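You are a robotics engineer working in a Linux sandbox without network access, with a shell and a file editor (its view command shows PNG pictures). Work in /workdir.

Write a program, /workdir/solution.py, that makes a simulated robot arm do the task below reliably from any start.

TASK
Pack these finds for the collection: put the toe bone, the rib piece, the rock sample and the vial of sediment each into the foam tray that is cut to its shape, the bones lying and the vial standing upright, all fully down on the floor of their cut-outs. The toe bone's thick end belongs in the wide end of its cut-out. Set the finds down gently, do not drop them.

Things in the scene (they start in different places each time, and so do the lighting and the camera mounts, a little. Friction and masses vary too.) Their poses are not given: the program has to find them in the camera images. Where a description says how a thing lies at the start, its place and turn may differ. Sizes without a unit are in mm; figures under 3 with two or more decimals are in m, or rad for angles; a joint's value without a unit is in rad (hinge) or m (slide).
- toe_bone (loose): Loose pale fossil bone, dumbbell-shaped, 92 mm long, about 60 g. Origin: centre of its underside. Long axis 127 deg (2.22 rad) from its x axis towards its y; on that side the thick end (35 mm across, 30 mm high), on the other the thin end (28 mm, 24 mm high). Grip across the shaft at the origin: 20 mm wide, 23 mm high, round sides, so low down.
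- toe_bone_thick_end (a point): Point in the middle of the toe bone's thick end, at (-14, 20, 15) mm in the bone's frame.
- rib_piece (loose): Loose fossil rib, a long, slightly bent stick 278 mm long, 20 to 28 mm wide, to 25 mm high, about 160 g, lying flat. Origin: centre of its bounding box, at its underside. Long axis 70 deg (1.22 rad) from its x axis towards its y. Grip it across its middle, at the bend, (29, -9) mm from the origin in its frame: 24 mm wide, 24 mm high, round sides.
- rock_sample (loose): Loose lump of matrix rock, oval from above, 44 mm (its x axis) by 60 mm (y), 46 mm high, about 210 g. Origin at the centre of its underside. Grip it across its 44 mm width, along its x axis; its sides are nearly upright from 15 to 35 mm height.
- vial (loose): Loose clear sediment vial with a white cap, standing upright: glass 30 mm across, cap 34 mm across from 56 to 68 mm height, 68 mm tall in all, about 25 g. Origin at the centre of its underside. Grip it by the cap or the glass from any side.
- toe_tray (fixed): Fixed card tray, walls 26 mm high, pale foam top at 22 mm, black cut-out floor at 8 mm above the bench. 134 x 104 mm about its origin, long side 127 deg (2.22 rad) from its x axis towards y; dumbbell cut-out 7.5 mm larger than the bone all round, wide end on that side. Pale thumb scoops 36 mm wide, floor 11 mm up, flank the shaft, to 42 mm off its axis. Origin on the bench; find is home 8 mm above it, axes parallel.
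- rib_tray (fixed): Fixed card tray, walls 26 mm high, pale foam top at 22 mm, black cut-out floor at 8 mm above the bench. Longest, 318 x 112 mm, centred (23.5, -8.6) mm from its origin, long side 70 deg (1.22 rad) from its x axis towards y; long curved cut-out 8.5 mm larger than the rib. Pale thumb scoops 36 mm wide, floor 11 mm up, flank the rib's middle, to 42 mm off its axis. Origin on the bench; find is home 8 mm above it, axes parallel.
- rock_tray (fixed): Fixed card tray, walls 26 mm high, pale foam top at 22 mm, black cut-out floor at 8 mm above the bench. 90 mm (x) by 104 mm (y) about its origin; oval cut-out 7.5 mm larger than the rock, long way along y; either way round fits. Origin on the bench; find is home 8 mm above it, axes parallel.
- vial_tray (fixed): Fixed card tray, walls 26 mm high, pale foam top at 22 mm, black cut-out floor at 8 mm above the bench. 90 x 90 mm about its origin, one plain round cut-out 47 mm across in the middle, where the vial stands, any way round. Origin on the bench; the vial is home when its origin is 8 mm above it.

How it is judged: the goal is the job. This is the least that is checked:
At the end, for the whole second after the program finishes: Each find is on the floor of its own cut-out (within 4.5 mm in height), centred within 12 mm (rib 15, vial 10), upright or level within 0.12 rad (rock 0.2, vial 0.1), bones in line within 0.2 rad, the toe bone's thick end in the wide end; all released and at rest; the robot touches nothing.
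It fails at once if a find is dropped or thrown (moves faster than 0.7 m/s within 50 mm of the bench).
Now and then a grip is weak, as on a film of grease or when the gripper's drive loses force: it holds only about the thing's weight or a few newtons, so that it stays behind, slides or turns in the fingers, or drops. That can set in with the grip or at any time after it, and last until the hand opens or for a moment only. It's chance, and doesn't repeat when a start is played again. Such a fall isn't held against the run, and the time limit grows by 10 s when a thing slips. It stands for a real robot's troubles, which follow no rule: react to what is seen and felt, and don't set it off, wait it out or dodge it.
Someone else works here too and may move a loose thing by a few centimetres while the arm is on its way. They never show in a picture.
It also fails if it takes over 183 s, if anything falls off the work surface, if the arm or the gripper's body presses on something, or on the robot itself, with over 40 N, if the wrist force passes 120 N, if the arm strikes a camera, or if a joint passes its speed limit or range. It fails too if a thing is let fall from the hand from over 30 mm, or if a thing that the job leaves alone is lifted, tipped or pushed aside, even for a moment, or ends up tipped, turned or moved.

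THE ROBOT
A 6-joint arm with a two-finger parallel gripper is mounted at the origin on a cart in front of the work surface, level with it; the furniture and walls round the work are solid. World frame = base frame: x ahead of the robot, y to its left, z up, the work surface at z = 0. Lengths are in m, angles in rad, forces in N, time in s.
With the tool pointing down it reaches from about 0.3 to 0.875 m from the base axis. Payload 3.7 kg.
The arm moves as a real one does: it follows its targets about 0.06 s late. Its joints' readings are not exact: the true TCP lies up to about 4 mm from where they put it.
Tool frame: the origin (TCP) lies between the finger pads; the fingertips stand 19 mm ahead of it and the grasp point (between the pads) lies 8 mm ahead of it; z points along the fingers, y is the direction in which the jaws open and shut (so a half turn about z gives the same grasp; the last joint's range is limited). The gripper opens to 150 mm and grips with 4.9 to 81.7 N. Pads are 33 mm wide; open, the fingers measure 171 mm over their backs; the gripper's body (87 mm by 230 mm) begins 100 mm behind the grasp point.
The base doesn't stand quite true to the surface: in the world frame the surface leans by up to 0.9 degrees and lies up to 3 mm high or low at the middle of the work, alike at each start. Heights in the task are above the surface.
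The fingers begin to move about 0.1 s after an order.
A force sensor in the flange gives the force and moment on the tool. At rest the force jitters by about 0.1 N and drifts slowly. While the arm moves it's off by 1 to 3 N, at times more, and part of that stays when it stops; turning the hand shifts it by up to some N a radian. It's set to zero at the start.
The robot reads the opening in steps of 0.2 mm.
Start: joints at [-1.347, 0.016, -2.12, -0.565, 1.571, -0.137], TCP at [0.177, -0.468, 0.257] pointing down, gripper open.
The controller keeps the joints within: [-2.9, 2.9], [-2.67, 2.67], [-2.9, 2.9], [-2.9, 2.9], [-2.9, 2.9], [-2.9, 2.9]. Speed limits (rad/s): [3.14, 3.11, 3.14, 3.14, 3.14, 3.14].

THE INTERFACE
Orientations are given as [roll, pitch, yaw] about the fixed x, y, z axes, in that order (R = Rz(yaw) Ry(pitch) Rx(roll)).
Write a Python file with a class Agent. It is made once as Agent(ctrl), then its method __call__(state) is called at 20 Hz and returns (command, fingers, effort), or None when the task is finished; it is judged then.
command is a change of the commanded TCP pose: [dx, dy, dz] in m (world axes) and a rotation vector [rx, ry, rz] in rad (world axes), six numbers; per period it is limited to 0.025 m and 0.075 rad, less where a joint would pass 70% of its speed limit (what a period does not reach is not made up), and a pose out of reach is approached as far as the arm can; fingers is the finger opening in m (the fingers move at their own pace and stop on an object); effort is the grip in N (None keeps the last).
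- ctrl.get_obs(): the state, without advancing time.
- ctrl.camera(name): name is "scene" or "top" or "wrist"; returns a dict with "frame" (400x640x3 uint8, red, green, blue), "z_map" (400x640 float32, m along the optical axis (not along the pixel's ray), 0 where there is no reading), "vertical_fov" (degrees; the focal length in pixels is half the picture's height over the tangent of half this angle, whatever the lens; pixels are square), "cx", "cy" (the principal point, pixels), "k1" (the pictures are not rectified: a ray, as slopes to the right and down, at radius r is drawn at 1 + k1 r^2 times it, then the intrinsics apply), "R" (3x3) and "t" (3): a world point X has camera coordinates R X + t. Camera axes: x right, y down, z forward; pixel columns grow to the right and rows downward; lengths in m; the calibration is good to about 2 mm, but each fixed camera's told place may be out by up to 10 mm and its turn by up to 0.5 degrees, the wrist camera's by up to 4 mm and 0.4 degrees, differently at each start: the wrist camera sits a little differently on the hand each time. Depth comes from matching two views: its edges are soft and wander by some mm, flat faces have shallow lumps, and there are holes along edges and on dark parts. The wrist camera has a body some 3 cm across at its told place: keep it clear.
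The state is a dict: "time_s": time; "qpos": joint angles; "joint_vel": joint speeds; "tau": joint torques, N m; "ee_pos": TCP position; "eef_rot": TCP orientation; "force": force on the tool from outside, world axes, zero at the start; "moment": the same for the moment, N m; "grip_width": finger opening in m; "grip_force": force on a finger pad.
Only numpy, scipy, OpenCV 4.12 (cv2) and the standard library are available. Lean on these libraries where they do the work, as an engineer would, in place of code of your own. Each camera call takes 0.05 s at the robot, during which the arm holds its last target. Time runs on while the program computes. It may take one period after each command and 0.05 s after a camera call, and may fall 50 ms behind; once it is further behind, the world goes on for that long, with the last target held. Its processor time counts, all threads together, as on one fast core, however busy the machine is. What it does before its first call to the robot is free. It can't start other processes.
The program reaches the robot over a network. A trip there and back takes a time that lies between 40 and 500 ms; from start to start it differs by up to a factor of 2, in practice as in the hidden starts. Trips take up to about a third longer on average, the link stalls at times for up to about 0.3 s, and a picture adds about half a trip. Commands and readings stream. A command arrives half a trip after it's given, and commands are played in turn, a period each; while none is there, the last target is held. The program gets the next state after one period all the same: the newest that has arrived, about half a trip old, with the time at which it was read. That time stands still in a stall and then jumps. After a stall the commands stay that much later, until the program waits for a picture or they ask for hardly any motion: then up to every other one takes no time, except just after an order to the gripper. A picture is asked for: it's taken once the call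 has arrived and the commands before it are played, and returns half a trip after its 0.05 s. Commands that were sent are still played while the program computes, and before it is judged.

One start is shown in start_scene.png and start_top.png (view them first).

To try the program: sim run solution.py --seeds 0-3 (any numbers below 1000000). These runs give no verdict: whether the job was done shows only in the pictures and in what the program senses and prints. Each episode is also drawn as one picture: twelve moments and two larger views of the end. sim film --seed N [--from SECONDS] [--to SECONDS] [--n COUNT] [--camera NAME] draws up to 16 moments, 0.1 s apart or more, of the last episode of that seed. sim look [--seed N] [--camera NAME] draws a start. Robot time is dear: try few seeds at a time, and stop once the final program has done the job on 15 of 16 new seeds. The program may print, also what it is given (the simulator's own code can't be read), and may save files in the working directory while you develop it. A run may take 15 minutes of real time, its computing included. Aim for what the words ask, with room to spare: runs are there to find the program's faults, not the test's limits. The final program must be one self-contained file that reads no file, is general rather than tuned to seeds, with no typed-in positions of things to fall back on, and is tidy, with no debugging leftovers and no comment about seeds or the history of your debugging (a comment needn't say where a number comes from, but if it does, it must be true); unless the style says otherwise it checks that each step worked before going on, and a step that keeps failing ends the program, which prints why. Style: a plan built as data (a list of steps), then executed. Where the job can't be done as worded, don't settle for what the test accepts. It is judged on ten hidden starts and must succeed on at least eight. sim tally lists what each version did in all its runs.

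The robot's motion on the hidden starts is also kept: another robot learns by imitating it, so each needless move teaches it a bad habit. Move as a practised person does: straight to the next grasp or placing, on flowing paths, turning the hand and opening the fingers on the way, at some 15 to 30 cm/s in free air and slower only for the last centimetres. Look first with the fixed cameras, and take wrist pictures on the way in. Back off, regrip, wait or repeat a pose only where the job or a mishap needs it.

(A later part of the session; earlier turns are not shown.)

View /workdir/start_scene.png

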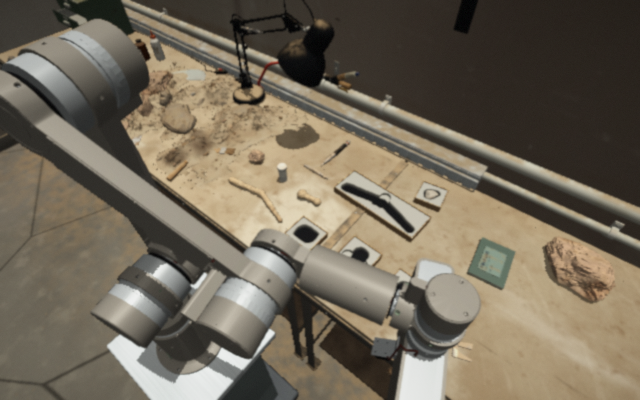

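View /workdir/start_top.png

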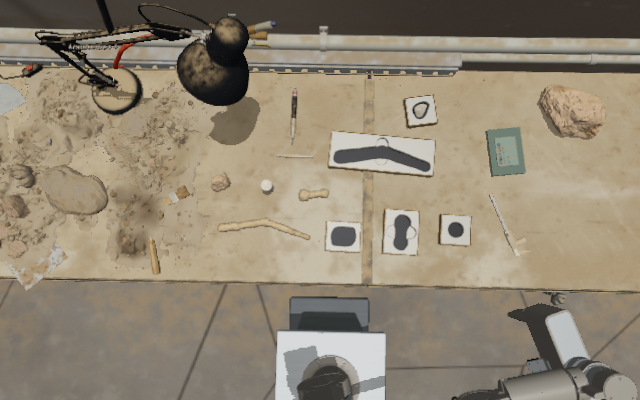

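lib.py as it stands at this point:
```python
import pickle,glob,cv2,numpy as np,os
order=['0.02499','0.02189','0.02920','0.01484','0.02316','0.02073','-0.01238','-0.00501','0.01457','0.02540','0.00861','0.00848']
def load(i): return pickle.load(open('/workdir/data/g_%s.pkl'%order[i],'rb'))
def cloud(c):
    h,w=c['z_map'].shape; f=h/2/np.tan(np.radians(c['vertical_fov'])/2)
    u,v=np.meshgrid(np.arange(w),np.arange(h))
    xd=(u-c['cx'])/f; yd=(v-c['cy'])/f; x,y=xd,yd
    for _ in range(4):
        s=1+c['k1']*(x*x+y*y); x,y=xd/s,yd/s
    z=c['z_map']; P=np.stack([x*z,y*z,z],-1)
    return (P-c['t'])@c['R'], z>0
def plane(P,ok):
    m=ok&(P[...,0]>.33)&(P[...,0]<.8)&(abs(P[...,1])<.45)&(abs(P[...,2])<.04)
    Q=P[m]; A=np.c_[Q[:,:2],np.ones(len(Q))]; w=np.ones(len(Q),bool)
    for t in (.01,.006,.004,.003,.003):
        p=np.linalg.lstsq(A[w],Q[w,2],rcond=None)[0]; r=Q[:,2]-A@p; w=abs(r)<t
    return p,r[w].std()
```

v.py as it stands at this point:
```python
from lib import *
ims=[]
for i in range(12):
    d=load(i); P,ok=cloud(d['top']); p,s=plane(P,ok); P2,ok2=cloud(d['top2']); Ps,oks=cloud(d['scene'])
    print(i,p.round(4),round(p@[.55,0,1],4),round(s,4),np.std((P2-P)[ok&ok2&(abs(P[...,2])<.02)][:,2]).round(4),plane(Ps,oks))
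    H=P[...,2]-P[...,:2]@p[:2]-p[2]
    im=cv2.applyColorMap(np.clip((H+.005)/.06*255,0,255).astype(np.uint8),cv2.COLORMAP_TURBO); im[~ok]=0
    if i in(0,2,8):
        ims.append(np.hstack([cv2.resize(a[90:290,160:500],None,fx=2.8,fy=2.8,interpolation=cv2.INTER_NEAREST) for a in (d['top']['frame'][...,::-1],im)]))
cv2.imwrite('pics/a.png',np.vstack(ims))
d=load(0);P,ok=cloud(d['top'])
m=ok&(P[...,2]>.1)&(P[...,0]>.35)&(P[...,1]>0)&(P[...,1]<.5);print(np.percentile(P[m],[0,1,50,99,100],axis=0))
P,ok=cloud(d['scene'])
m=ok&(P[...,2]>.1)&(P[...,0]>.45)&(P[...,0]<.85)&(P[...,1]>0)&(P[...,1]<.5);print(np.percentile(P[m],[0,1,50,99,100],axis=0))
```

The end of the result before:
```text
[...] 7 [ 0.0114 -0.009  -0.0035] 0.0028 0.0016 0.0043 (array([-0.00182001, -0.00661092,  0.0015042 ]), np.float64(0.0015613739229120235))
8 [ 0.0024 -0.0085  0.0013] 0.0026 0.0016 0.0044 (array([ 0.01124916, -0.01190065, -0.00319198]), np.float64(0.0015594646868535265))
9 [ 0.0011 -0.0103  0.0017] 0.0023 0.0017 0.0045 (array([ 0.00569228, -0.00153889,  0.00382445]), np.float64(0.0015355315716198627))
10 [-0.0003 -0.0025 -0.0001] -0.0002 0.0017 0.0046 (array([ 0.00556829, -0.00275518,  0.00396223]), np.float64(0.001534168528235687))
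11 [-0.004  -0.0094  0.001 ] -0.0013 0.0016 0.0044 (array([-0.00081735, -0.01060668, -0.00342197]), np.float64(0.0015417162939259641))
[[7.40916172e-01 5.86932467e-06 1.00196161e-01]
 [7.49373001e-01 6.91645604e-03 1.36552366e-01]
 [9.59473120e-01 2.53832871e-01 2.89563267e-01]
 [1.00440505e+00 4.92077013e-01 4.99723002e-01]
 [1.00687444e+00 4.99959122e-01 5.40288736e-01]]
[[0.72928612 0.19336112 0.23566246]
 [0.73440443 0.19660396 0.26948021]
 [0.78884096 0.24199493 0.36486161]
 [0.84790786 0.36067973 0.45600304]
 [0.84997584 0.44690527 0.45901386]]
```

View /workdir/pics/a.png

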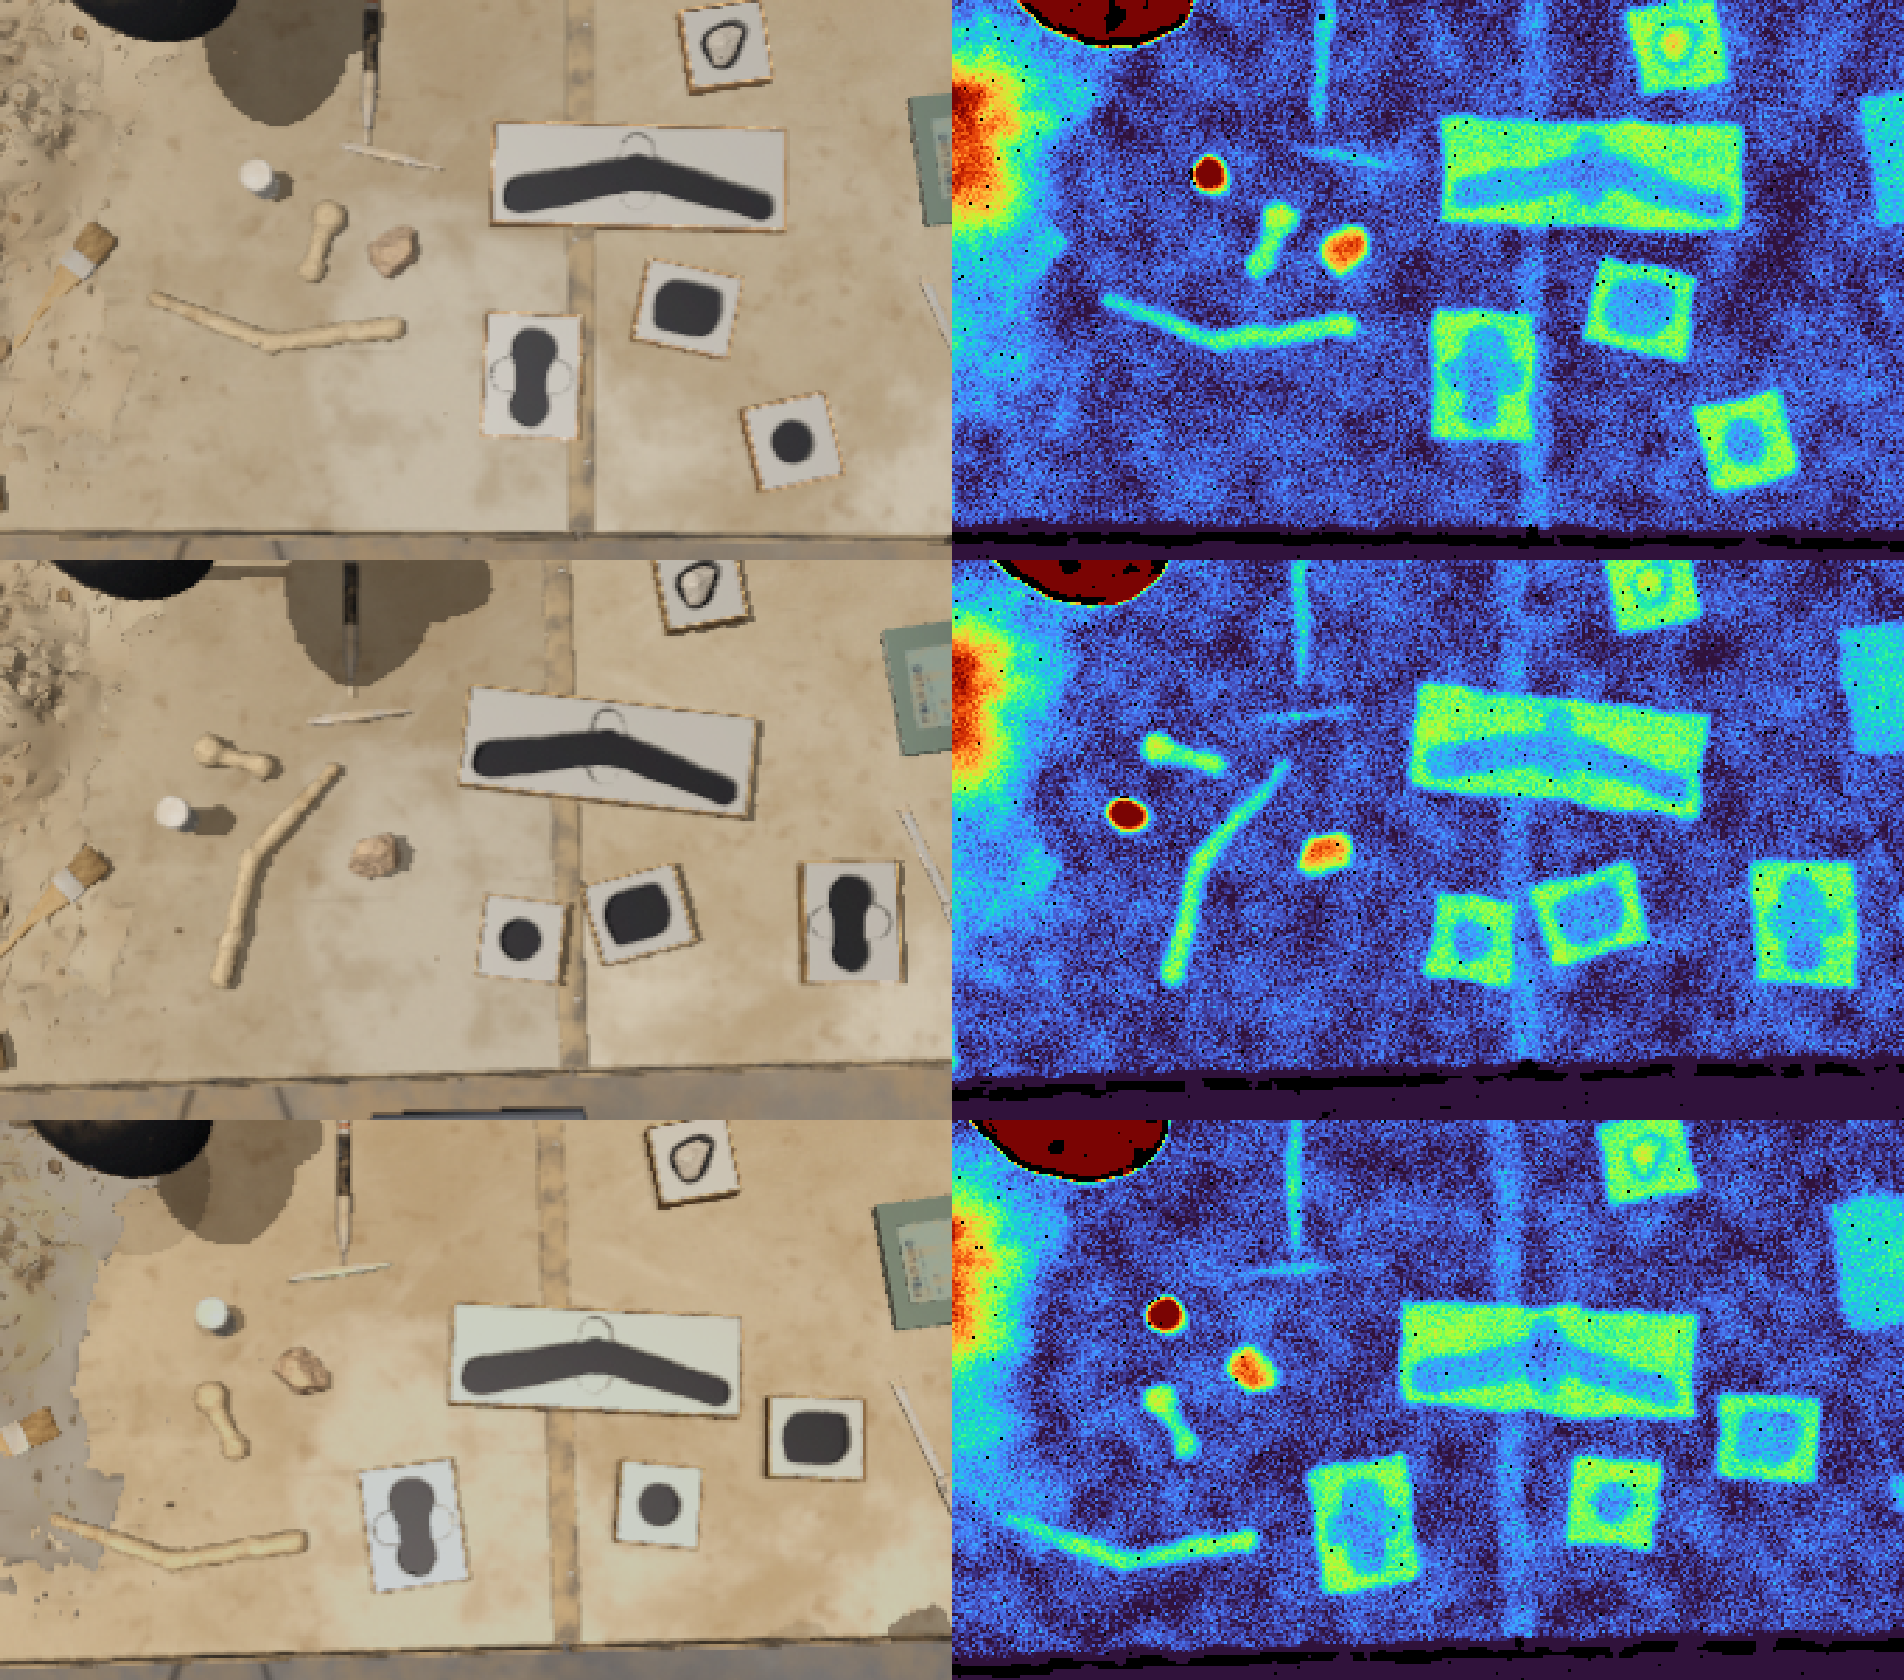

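```bash
cd /workdir; cat > v.py <<'E'
from lib import *
d=load(0);P,ok=cloud(d['top'])
for n,(x,y) in dict(vial=(257,175),toe=(322,240),rock=(392,250),rib=(272,342),ribT=(637,172),toeT=(532,375),rockT=(688,307),vialT=(792,441)).items():
    print(n,P[int(y/2.8+90),int(x/2.8+160)].round(3))
E
python3 v.py
cat > explore.py <<'E'
import numpy as np, pickle
from scipy.spatial.transform import Rotation as Rot
class Agent:
    def __init__(s, ctrl):
        s.c=ctrl; s.g=s.run(); s.log=[]
    def __call__(s, st):
        s.st=st; s.log.append(st)
        return next(s.g,None)
    def move(s,p,yaw,w):
        p=np.array(p);n=int(max(np.linalg.norm(p-s.p)/.2,abs(yaw-s.yaw)/.8,.5)*20)
        u=(1-np.cos(np.linspace(0,np.pi,n+1)))/2
        for du in np.diff(u): yield np.r_[(p-s.p)*du,0,0,(yaw-s.yaw)*du],w,20
        s.p,s.yaw=p,yaw
        for i in range(4): yield np.zeros(6),w,20
    def run(s):
        s.p=s.st['ee_pos'];s.yaw=s.st['eef_rot'][2]; out=[]
        top=s.c.camera('top')
        for p,yaw,w in POSES:
            yield from s.move(p,yaw,w)
            c=s.c.camera('wrist'); st=s.c.get_obs(); out.append((c,st)); print(p,yaw,st['ee_pos'].round(4),st['eef_rot'].round(4),st['qpos'].round(3),st['force'].round(2),st['grip_width'])
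        pickle.dump((top,out,s.log),open('data/ex0.pkl','wb'))
POSES=[((.41,-.21,.14),0,.05),((.51,-.13,.14),0,.045),((.46,0,.12),0,.02),((.62,-.085,.14),1.57,.024),((.56,.11,.14),.8,.08),((.57,.165,.12),-.3,.06),((.57,.165,.07),-.3,.06),((.49,.2,.14),-1.57,.06),((.61,.21,.14),-1.57,.07)]
E
sim run explore.py --seeds 0; cat > v.py <<'E'
from lib import *
top,out,log=pickle.load(open('data/ex0.pkl','rb'))
A=[];B=[]
for c,st in out:
    P,ok=cloud(c);p,s=plane(P,ok);print(p.round(4),round(p@np.r_[st['ee_pos'][:2],1],4),round(s,4))
    H=P[...,2]-P[...,:2]@p[:2]-p[2]
    im=cv2.applyColorMap(np.clip((H+.005)/.06*255,0,255).astype(np.uint8),cv2.COLORMAP_TURBO); im[~ok]=0
    A.append(c['frame'][...,::-1]);B.append(im)
for n,ims in (('a',A),('b',B)): cv2.imwrite('pics/%s.png'%n,np.vstack([np.hstack(ims[i:i+3]) for i in range(0,9,3)]))
E
python3 v.py; ls pics
```

View /workdir/pics/a.png

View /workdir/pics/b.png

```text
vial [0.671 0.243 0.064]
toe [0.609 0.176 0.017]
rock [0.593 0.099 0.046]
rib [0.497 0.229 0.017]
ribT [ 0.686 -0.166  0.008]
toeT [ 0.464 -0.051  0.01 ]
rockT [ 0.538 -0.219  0.008]
vialT [ 0.392 -0.328  0.006]
seed 0: ran (16.62 s)
  peaks (forces smoothed over 0.04 s; joint_speed as a share of its limit): {'wrist_N': 2.17, 'joint_speed': 0.54}
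  printed:
    (0.41, -0.21, 0.14) 0 [ 0.4101 -0.2104  0.1408] [ 3.1415e+00 -2.0000e-04  2.0000e-04] [-0.623  0.196 -2.426 -1.052  1.571 -0.623] [-9.98 -4.38 -0.23] 0.049909999999999996
    (0.51, -0.13, 0.14) 0 [ 0.5099 -0.1309  0.1405] [-3.1414e+00  2.0000e-04 -8.0000e-04] [-0.381  0.313 -2.24  -0.982  1.571 -0.38 ] [-9.8 -4.1 -0.7] 0.044919
    (0.46, 0, 0.12) 0 [ 0.46   -0.0005  0.121 ] [ 3.1416e+00 -4.0000e-04 -2.0000e-04] [-0.15   0.261 -2.455 -1.145  1.571 -0.15 ] [-9.62 -4.1  -0.18] 0.019964
    (0.62, -0.085, 0.14) 1.57 [ 0.6203 -0.0858  0.1407] [3.1412e+00 2.0000e-04 1.5695e+00] [-0.247  0.482 -1.933 -0.845  1.571 -1.816] [ -6.92 -16.45  -0.33] 0.024086999999999997
    (0.56, 0.11, 0.14) 0.8 [0.5597 0.1093 0.1402] [-3.1407e+00  1.2000e-03  7.9990e-01] [ 0.073  0.388 -2.108 -0.924  1.571 -0.727] [-10.99 -11.59   0.14] 0.08007299999999999
    (0.57, 0.165, 0.12) -0.3 [0.5702 0.1642 0.1209] [-3.1416e+00 -3.0000e-04 -3.0050e-01] [ 0.165  0.469 -2.056 -0.955  1.571  0.466] [-7.57 -2.4   0.28] 0.059891999999999994
    (0.57, 0.165, 0.07) -0.3 [0.5701 0.1645 0.0708] [-3.1416e+00 -2.0000e-04 -3.0000e-01] [ 0.166  0.587 -2.09  -1.106  1.571  0.466] [-7.4  -2.03 -0.29] 0.059891999999999994
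    (0.49, 0.2, 0.14) -1.57 [0.4904 0.1997 0.1415] [-3.1398e+00  5.0000e-04 -1.5697e+00] [ 0.258  0.316 -2.232 -0.978  1.571  1.827] [ 3.28 -0.77 -0.14] 0.059891999999999994
    (0.61, 0.21, 0.14) -1.57 [0.6092 0.2094 0.1402] [ 3.1401e+00 -3.0000e-04 -1.5701e+00] [ 0.225  0.515 -1.873 -0.815  1.571  1.795] [ 2.59 -1.11  0.28] 0.070091
seed 0 drawn, picture: /workdir/pics/film_13_0.png
1 run
[ 0.0056 -0.0025  0.0021] 0.005 0.0008
[ 0.0055 -0.0016  0.0018] 0.0049 0.0008
[ 0.0055 -0.0009  0.0007] 0.0033 0.0008
[-0.     -0.0097  0.0044] 0.0052 0.0008
[ 0.0006 -0.003   0.0031] 0.0031 0.0008
[ 0.007   0.0003 -0.0013] 0.0027 0.0008
[ 0.0069  0.0001 -0.0012] 0.0027 0.0007
[ 0.0131 -0.005  -0.0035] 0.0019 0.0008
[ 0.013  -0.0051 -0.0042] 0.0027 0.0008
a.png
b.png
film_13_0.png
tops.png
```

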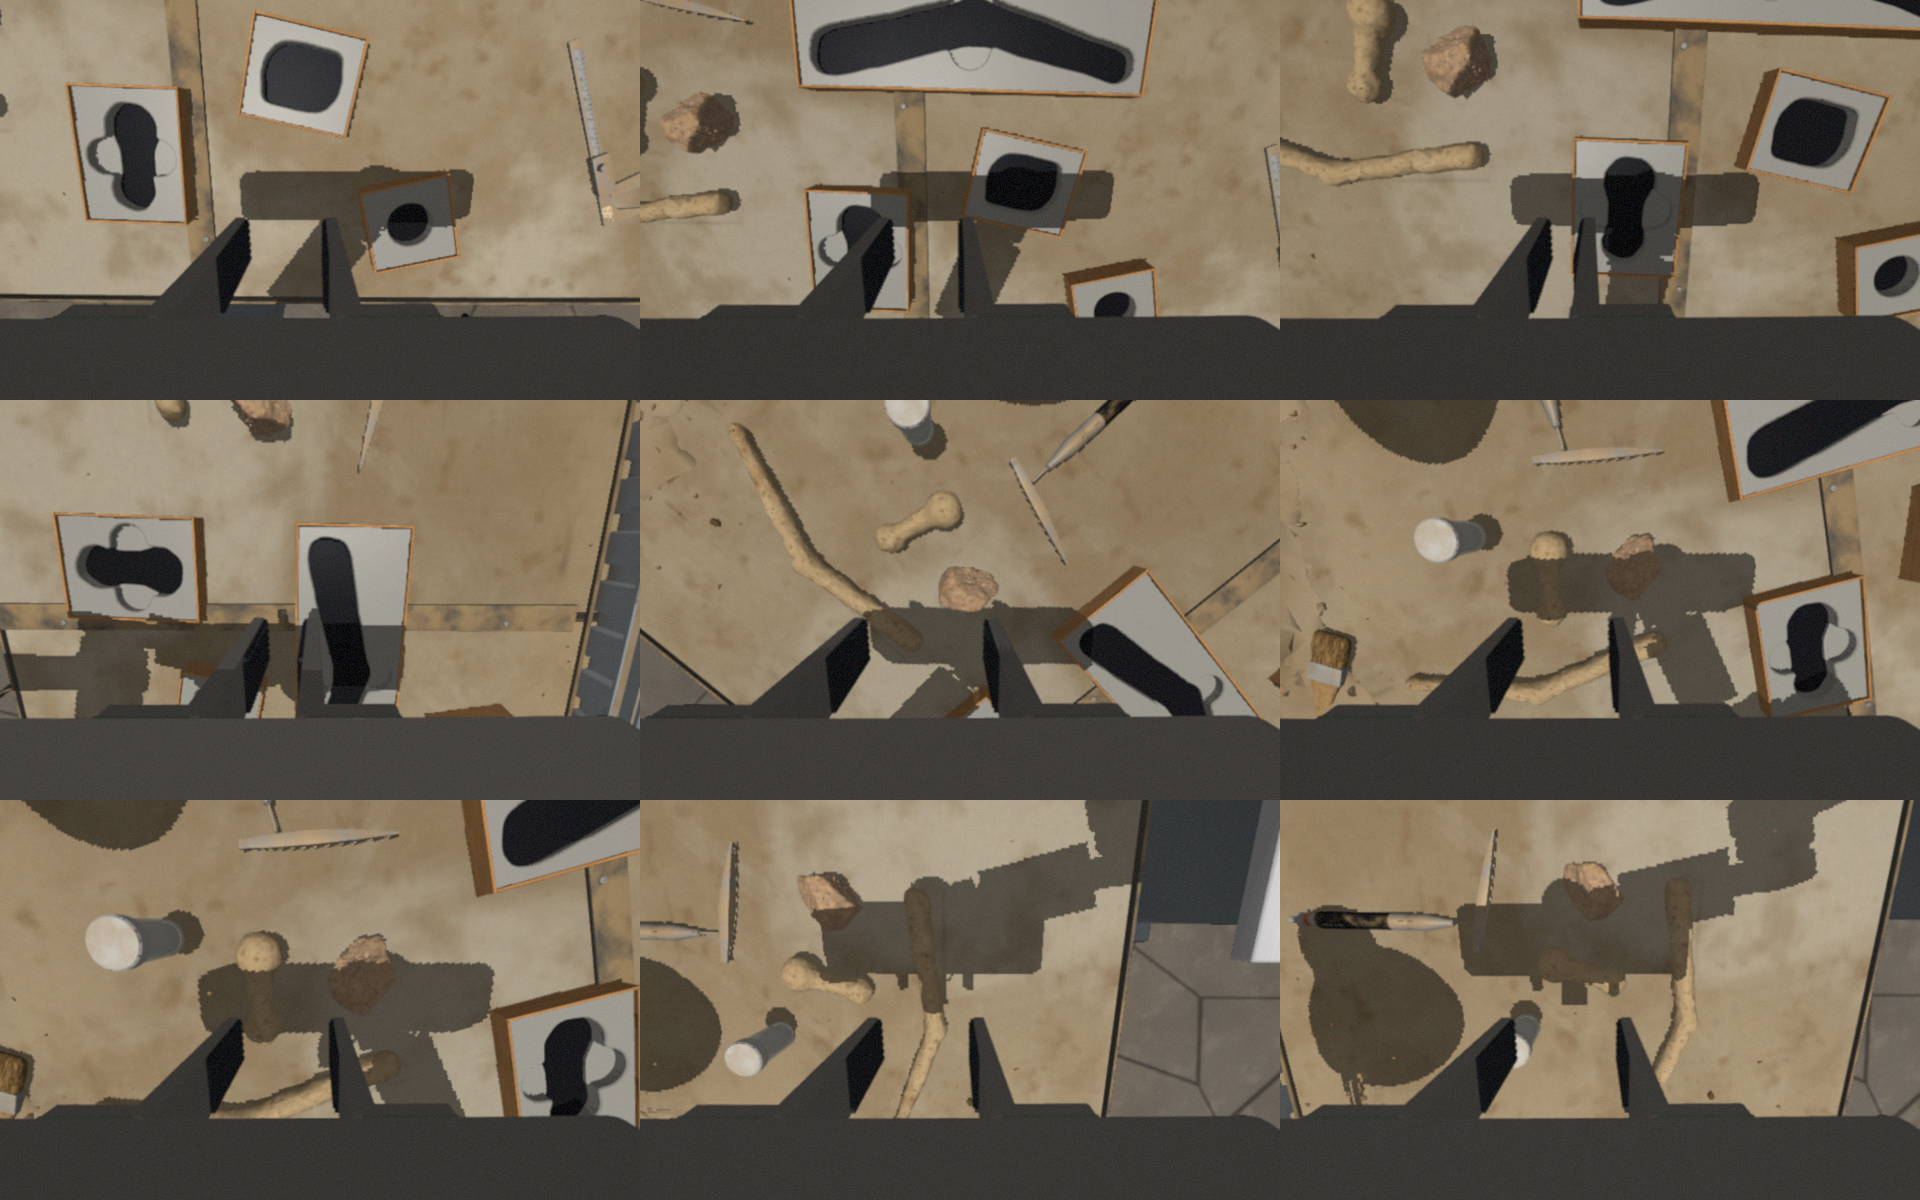

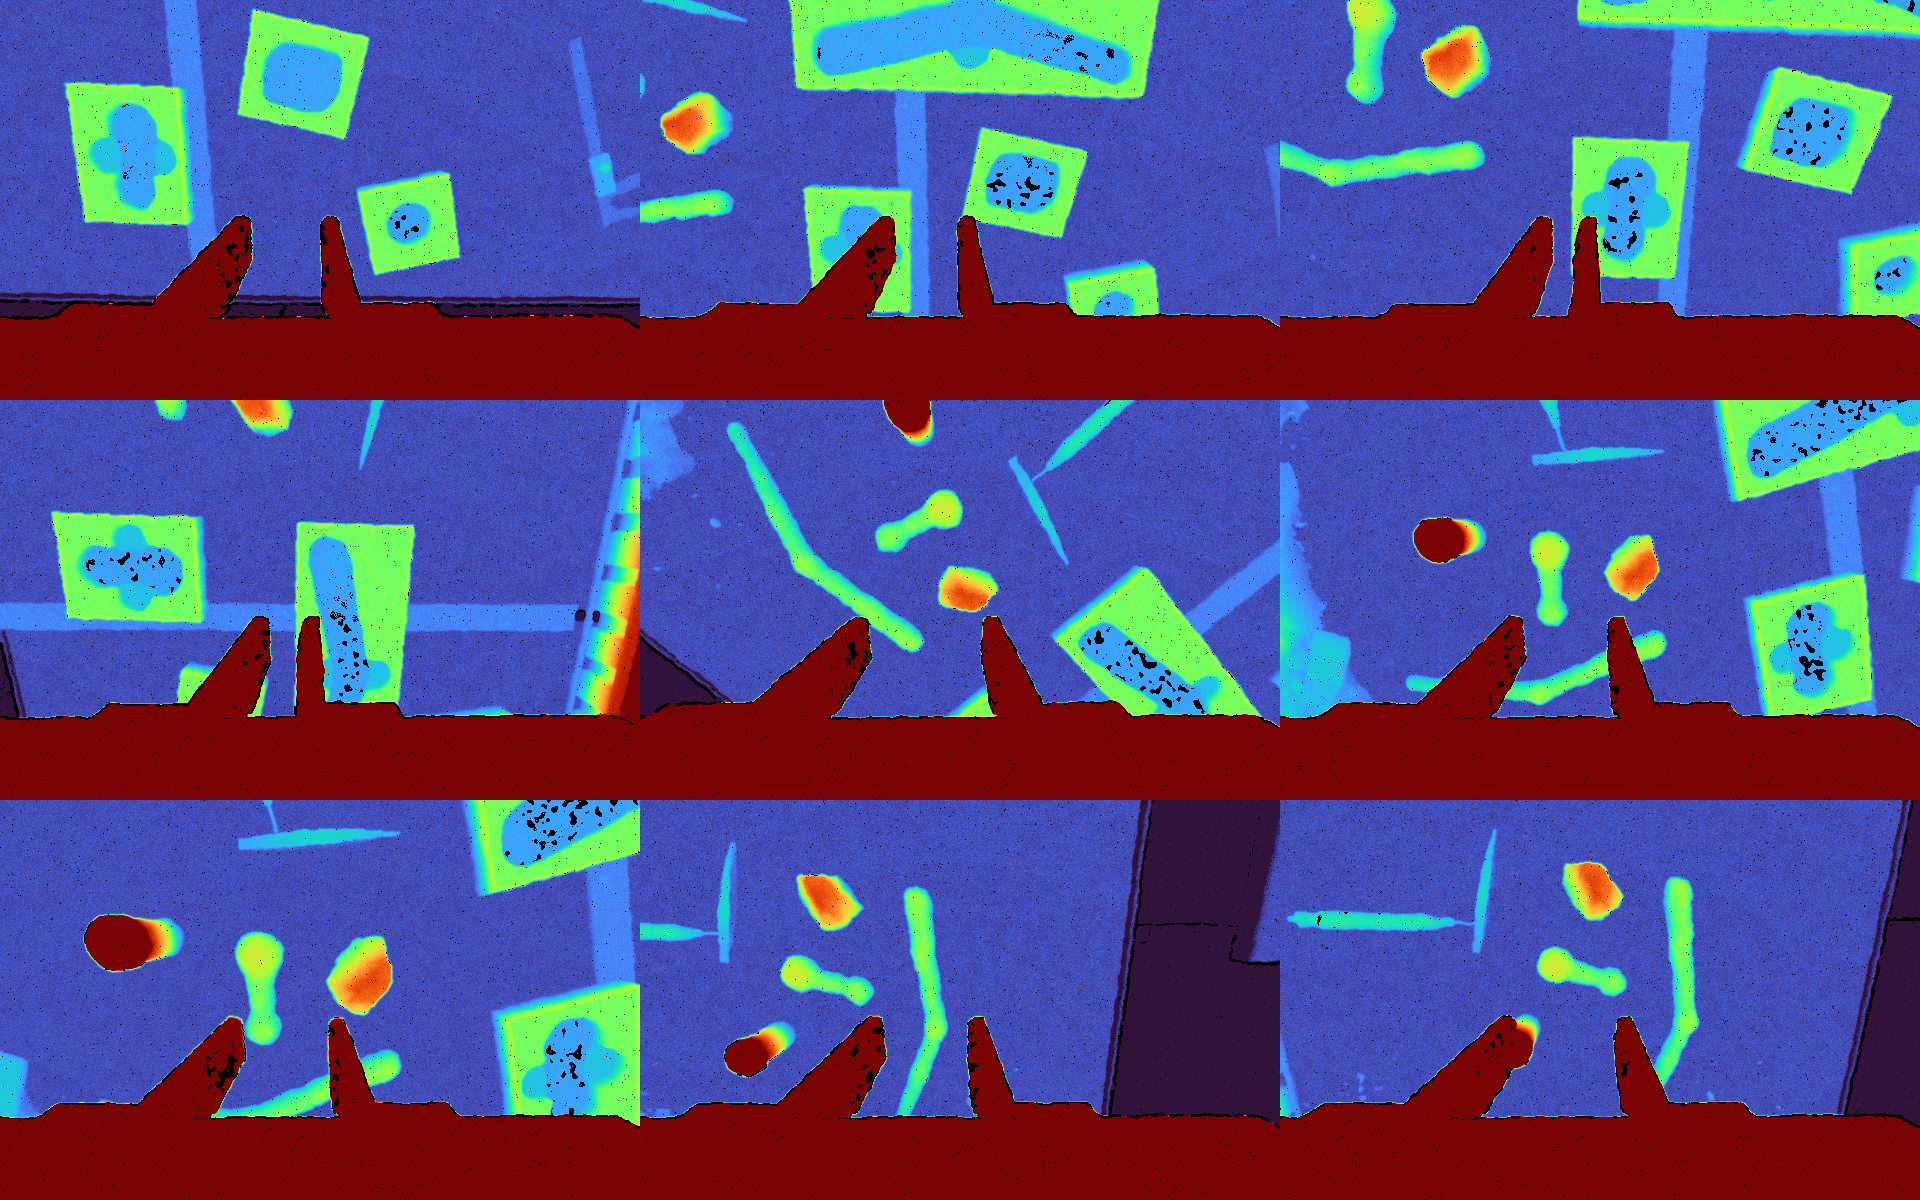

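```bash
cd /workdir; cat >> lib.py <<'E'
from scipy.spatial.transform import Rotation as Rot
def tool(c,st):
    P,ok=cloud(c); return (P-st['ee_pos'])@Rot.from_euler('xyz',st['eef_rot']).as_matrix(),ok
def scat(a,b,ra,rb,s=6,col=None):
    im=np.full((int((rb[1]-rb[0])*s),int((ra[1]-ra[0])*s),3),255,np.uint8)
    for g in range(-300,300,10):
        cc=(0,0,255) if g==0 else (210,210,210)
        cv2.line(im,(int((g-ra[0])*s),0),(int((g-ra[0])*s),9999),cc);cv2.line(im,(0,int((g-rb[0])*s)),(9999,int((g-rb[0])*s)),cc)
    u=((a-ra[0])*s).astype(int);v=((b-rb[0])*s).astype(int);m=(u>=0)&(v>=0)&(u<im.shape[1]-1)&(v<im.shape[0]-1)
    C=np.zeros((len(u),3)) if col is None else cv2.applyColorMap(np.clip(col*255,0,255).astype(np.uint8)[:,None],cv2.COLORMAP_TURBO)[:,0]
    for i in(0,1):
        for j in (0,1): im[v[m]+i,u[m]+j]=C[m]
    return im
E
cat > v.py <<'E'
from lib import *
top,out,log=pickle.load(open('data/ex0.pkl','rb'))
d=load(0)
rows=[]
for c,st in [(d['wrist'],d['st']),out[4]]:
    T,ok=tool(c,st);Q=T[ok&(T[...,2]<.04)]*1000
    Rt=Rot.from_euler('xyz',st['eef_rot']).as_matrix()
    print((c['R']@Rt).round(4),(-c['R'].T@c['t']-st['ee_pos'])@Rt)
    rows.append(np.hstack([scat(Q[:,1],Q[:,2],(-110,110),(-100,30),5,(Q[:,0]+30)/80),scat(Q[:,0],Q[:,2],(-40,60),(-100,30),5,(Q[:,1]+100)/200)]))
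cv2.imwrite('pics/a.png',np.vstack(rows))
ims=[cv2.resize(load(i)['wrist']['frame'][170:350,:,::-1],None,fx=1.4,fy=1.4) for i in range(12)]
cv2.imwrite('pics/b.png',np.vstack([np.hstack(ims[i:i+2]) for i in range(0,12,2)]))
E
python3 v.py
```

View /workdir/pics/a.png

View /workdir/pics/b.png

View /workdir/pics/film_13_0.png

```text
[[-5.000e-04  1.000e+00  1.300e-03]
 [-9.716e-01 -2.000e-04 -2.366e-01]
 [-2.366e-01 -1.400e-03  9.716e-01]] [ 0.07629943  0.02408444 -0.18737357]
[[ 3.000e-04  1.000e+00  1.600e-03]
 [-9.715e-01  7.000e-04 -2.369e-01]
 [-2.369e-01 -1.400e-03  9.715e-01]] [ 0.07651884  0.0236906  -0.18726261]
```

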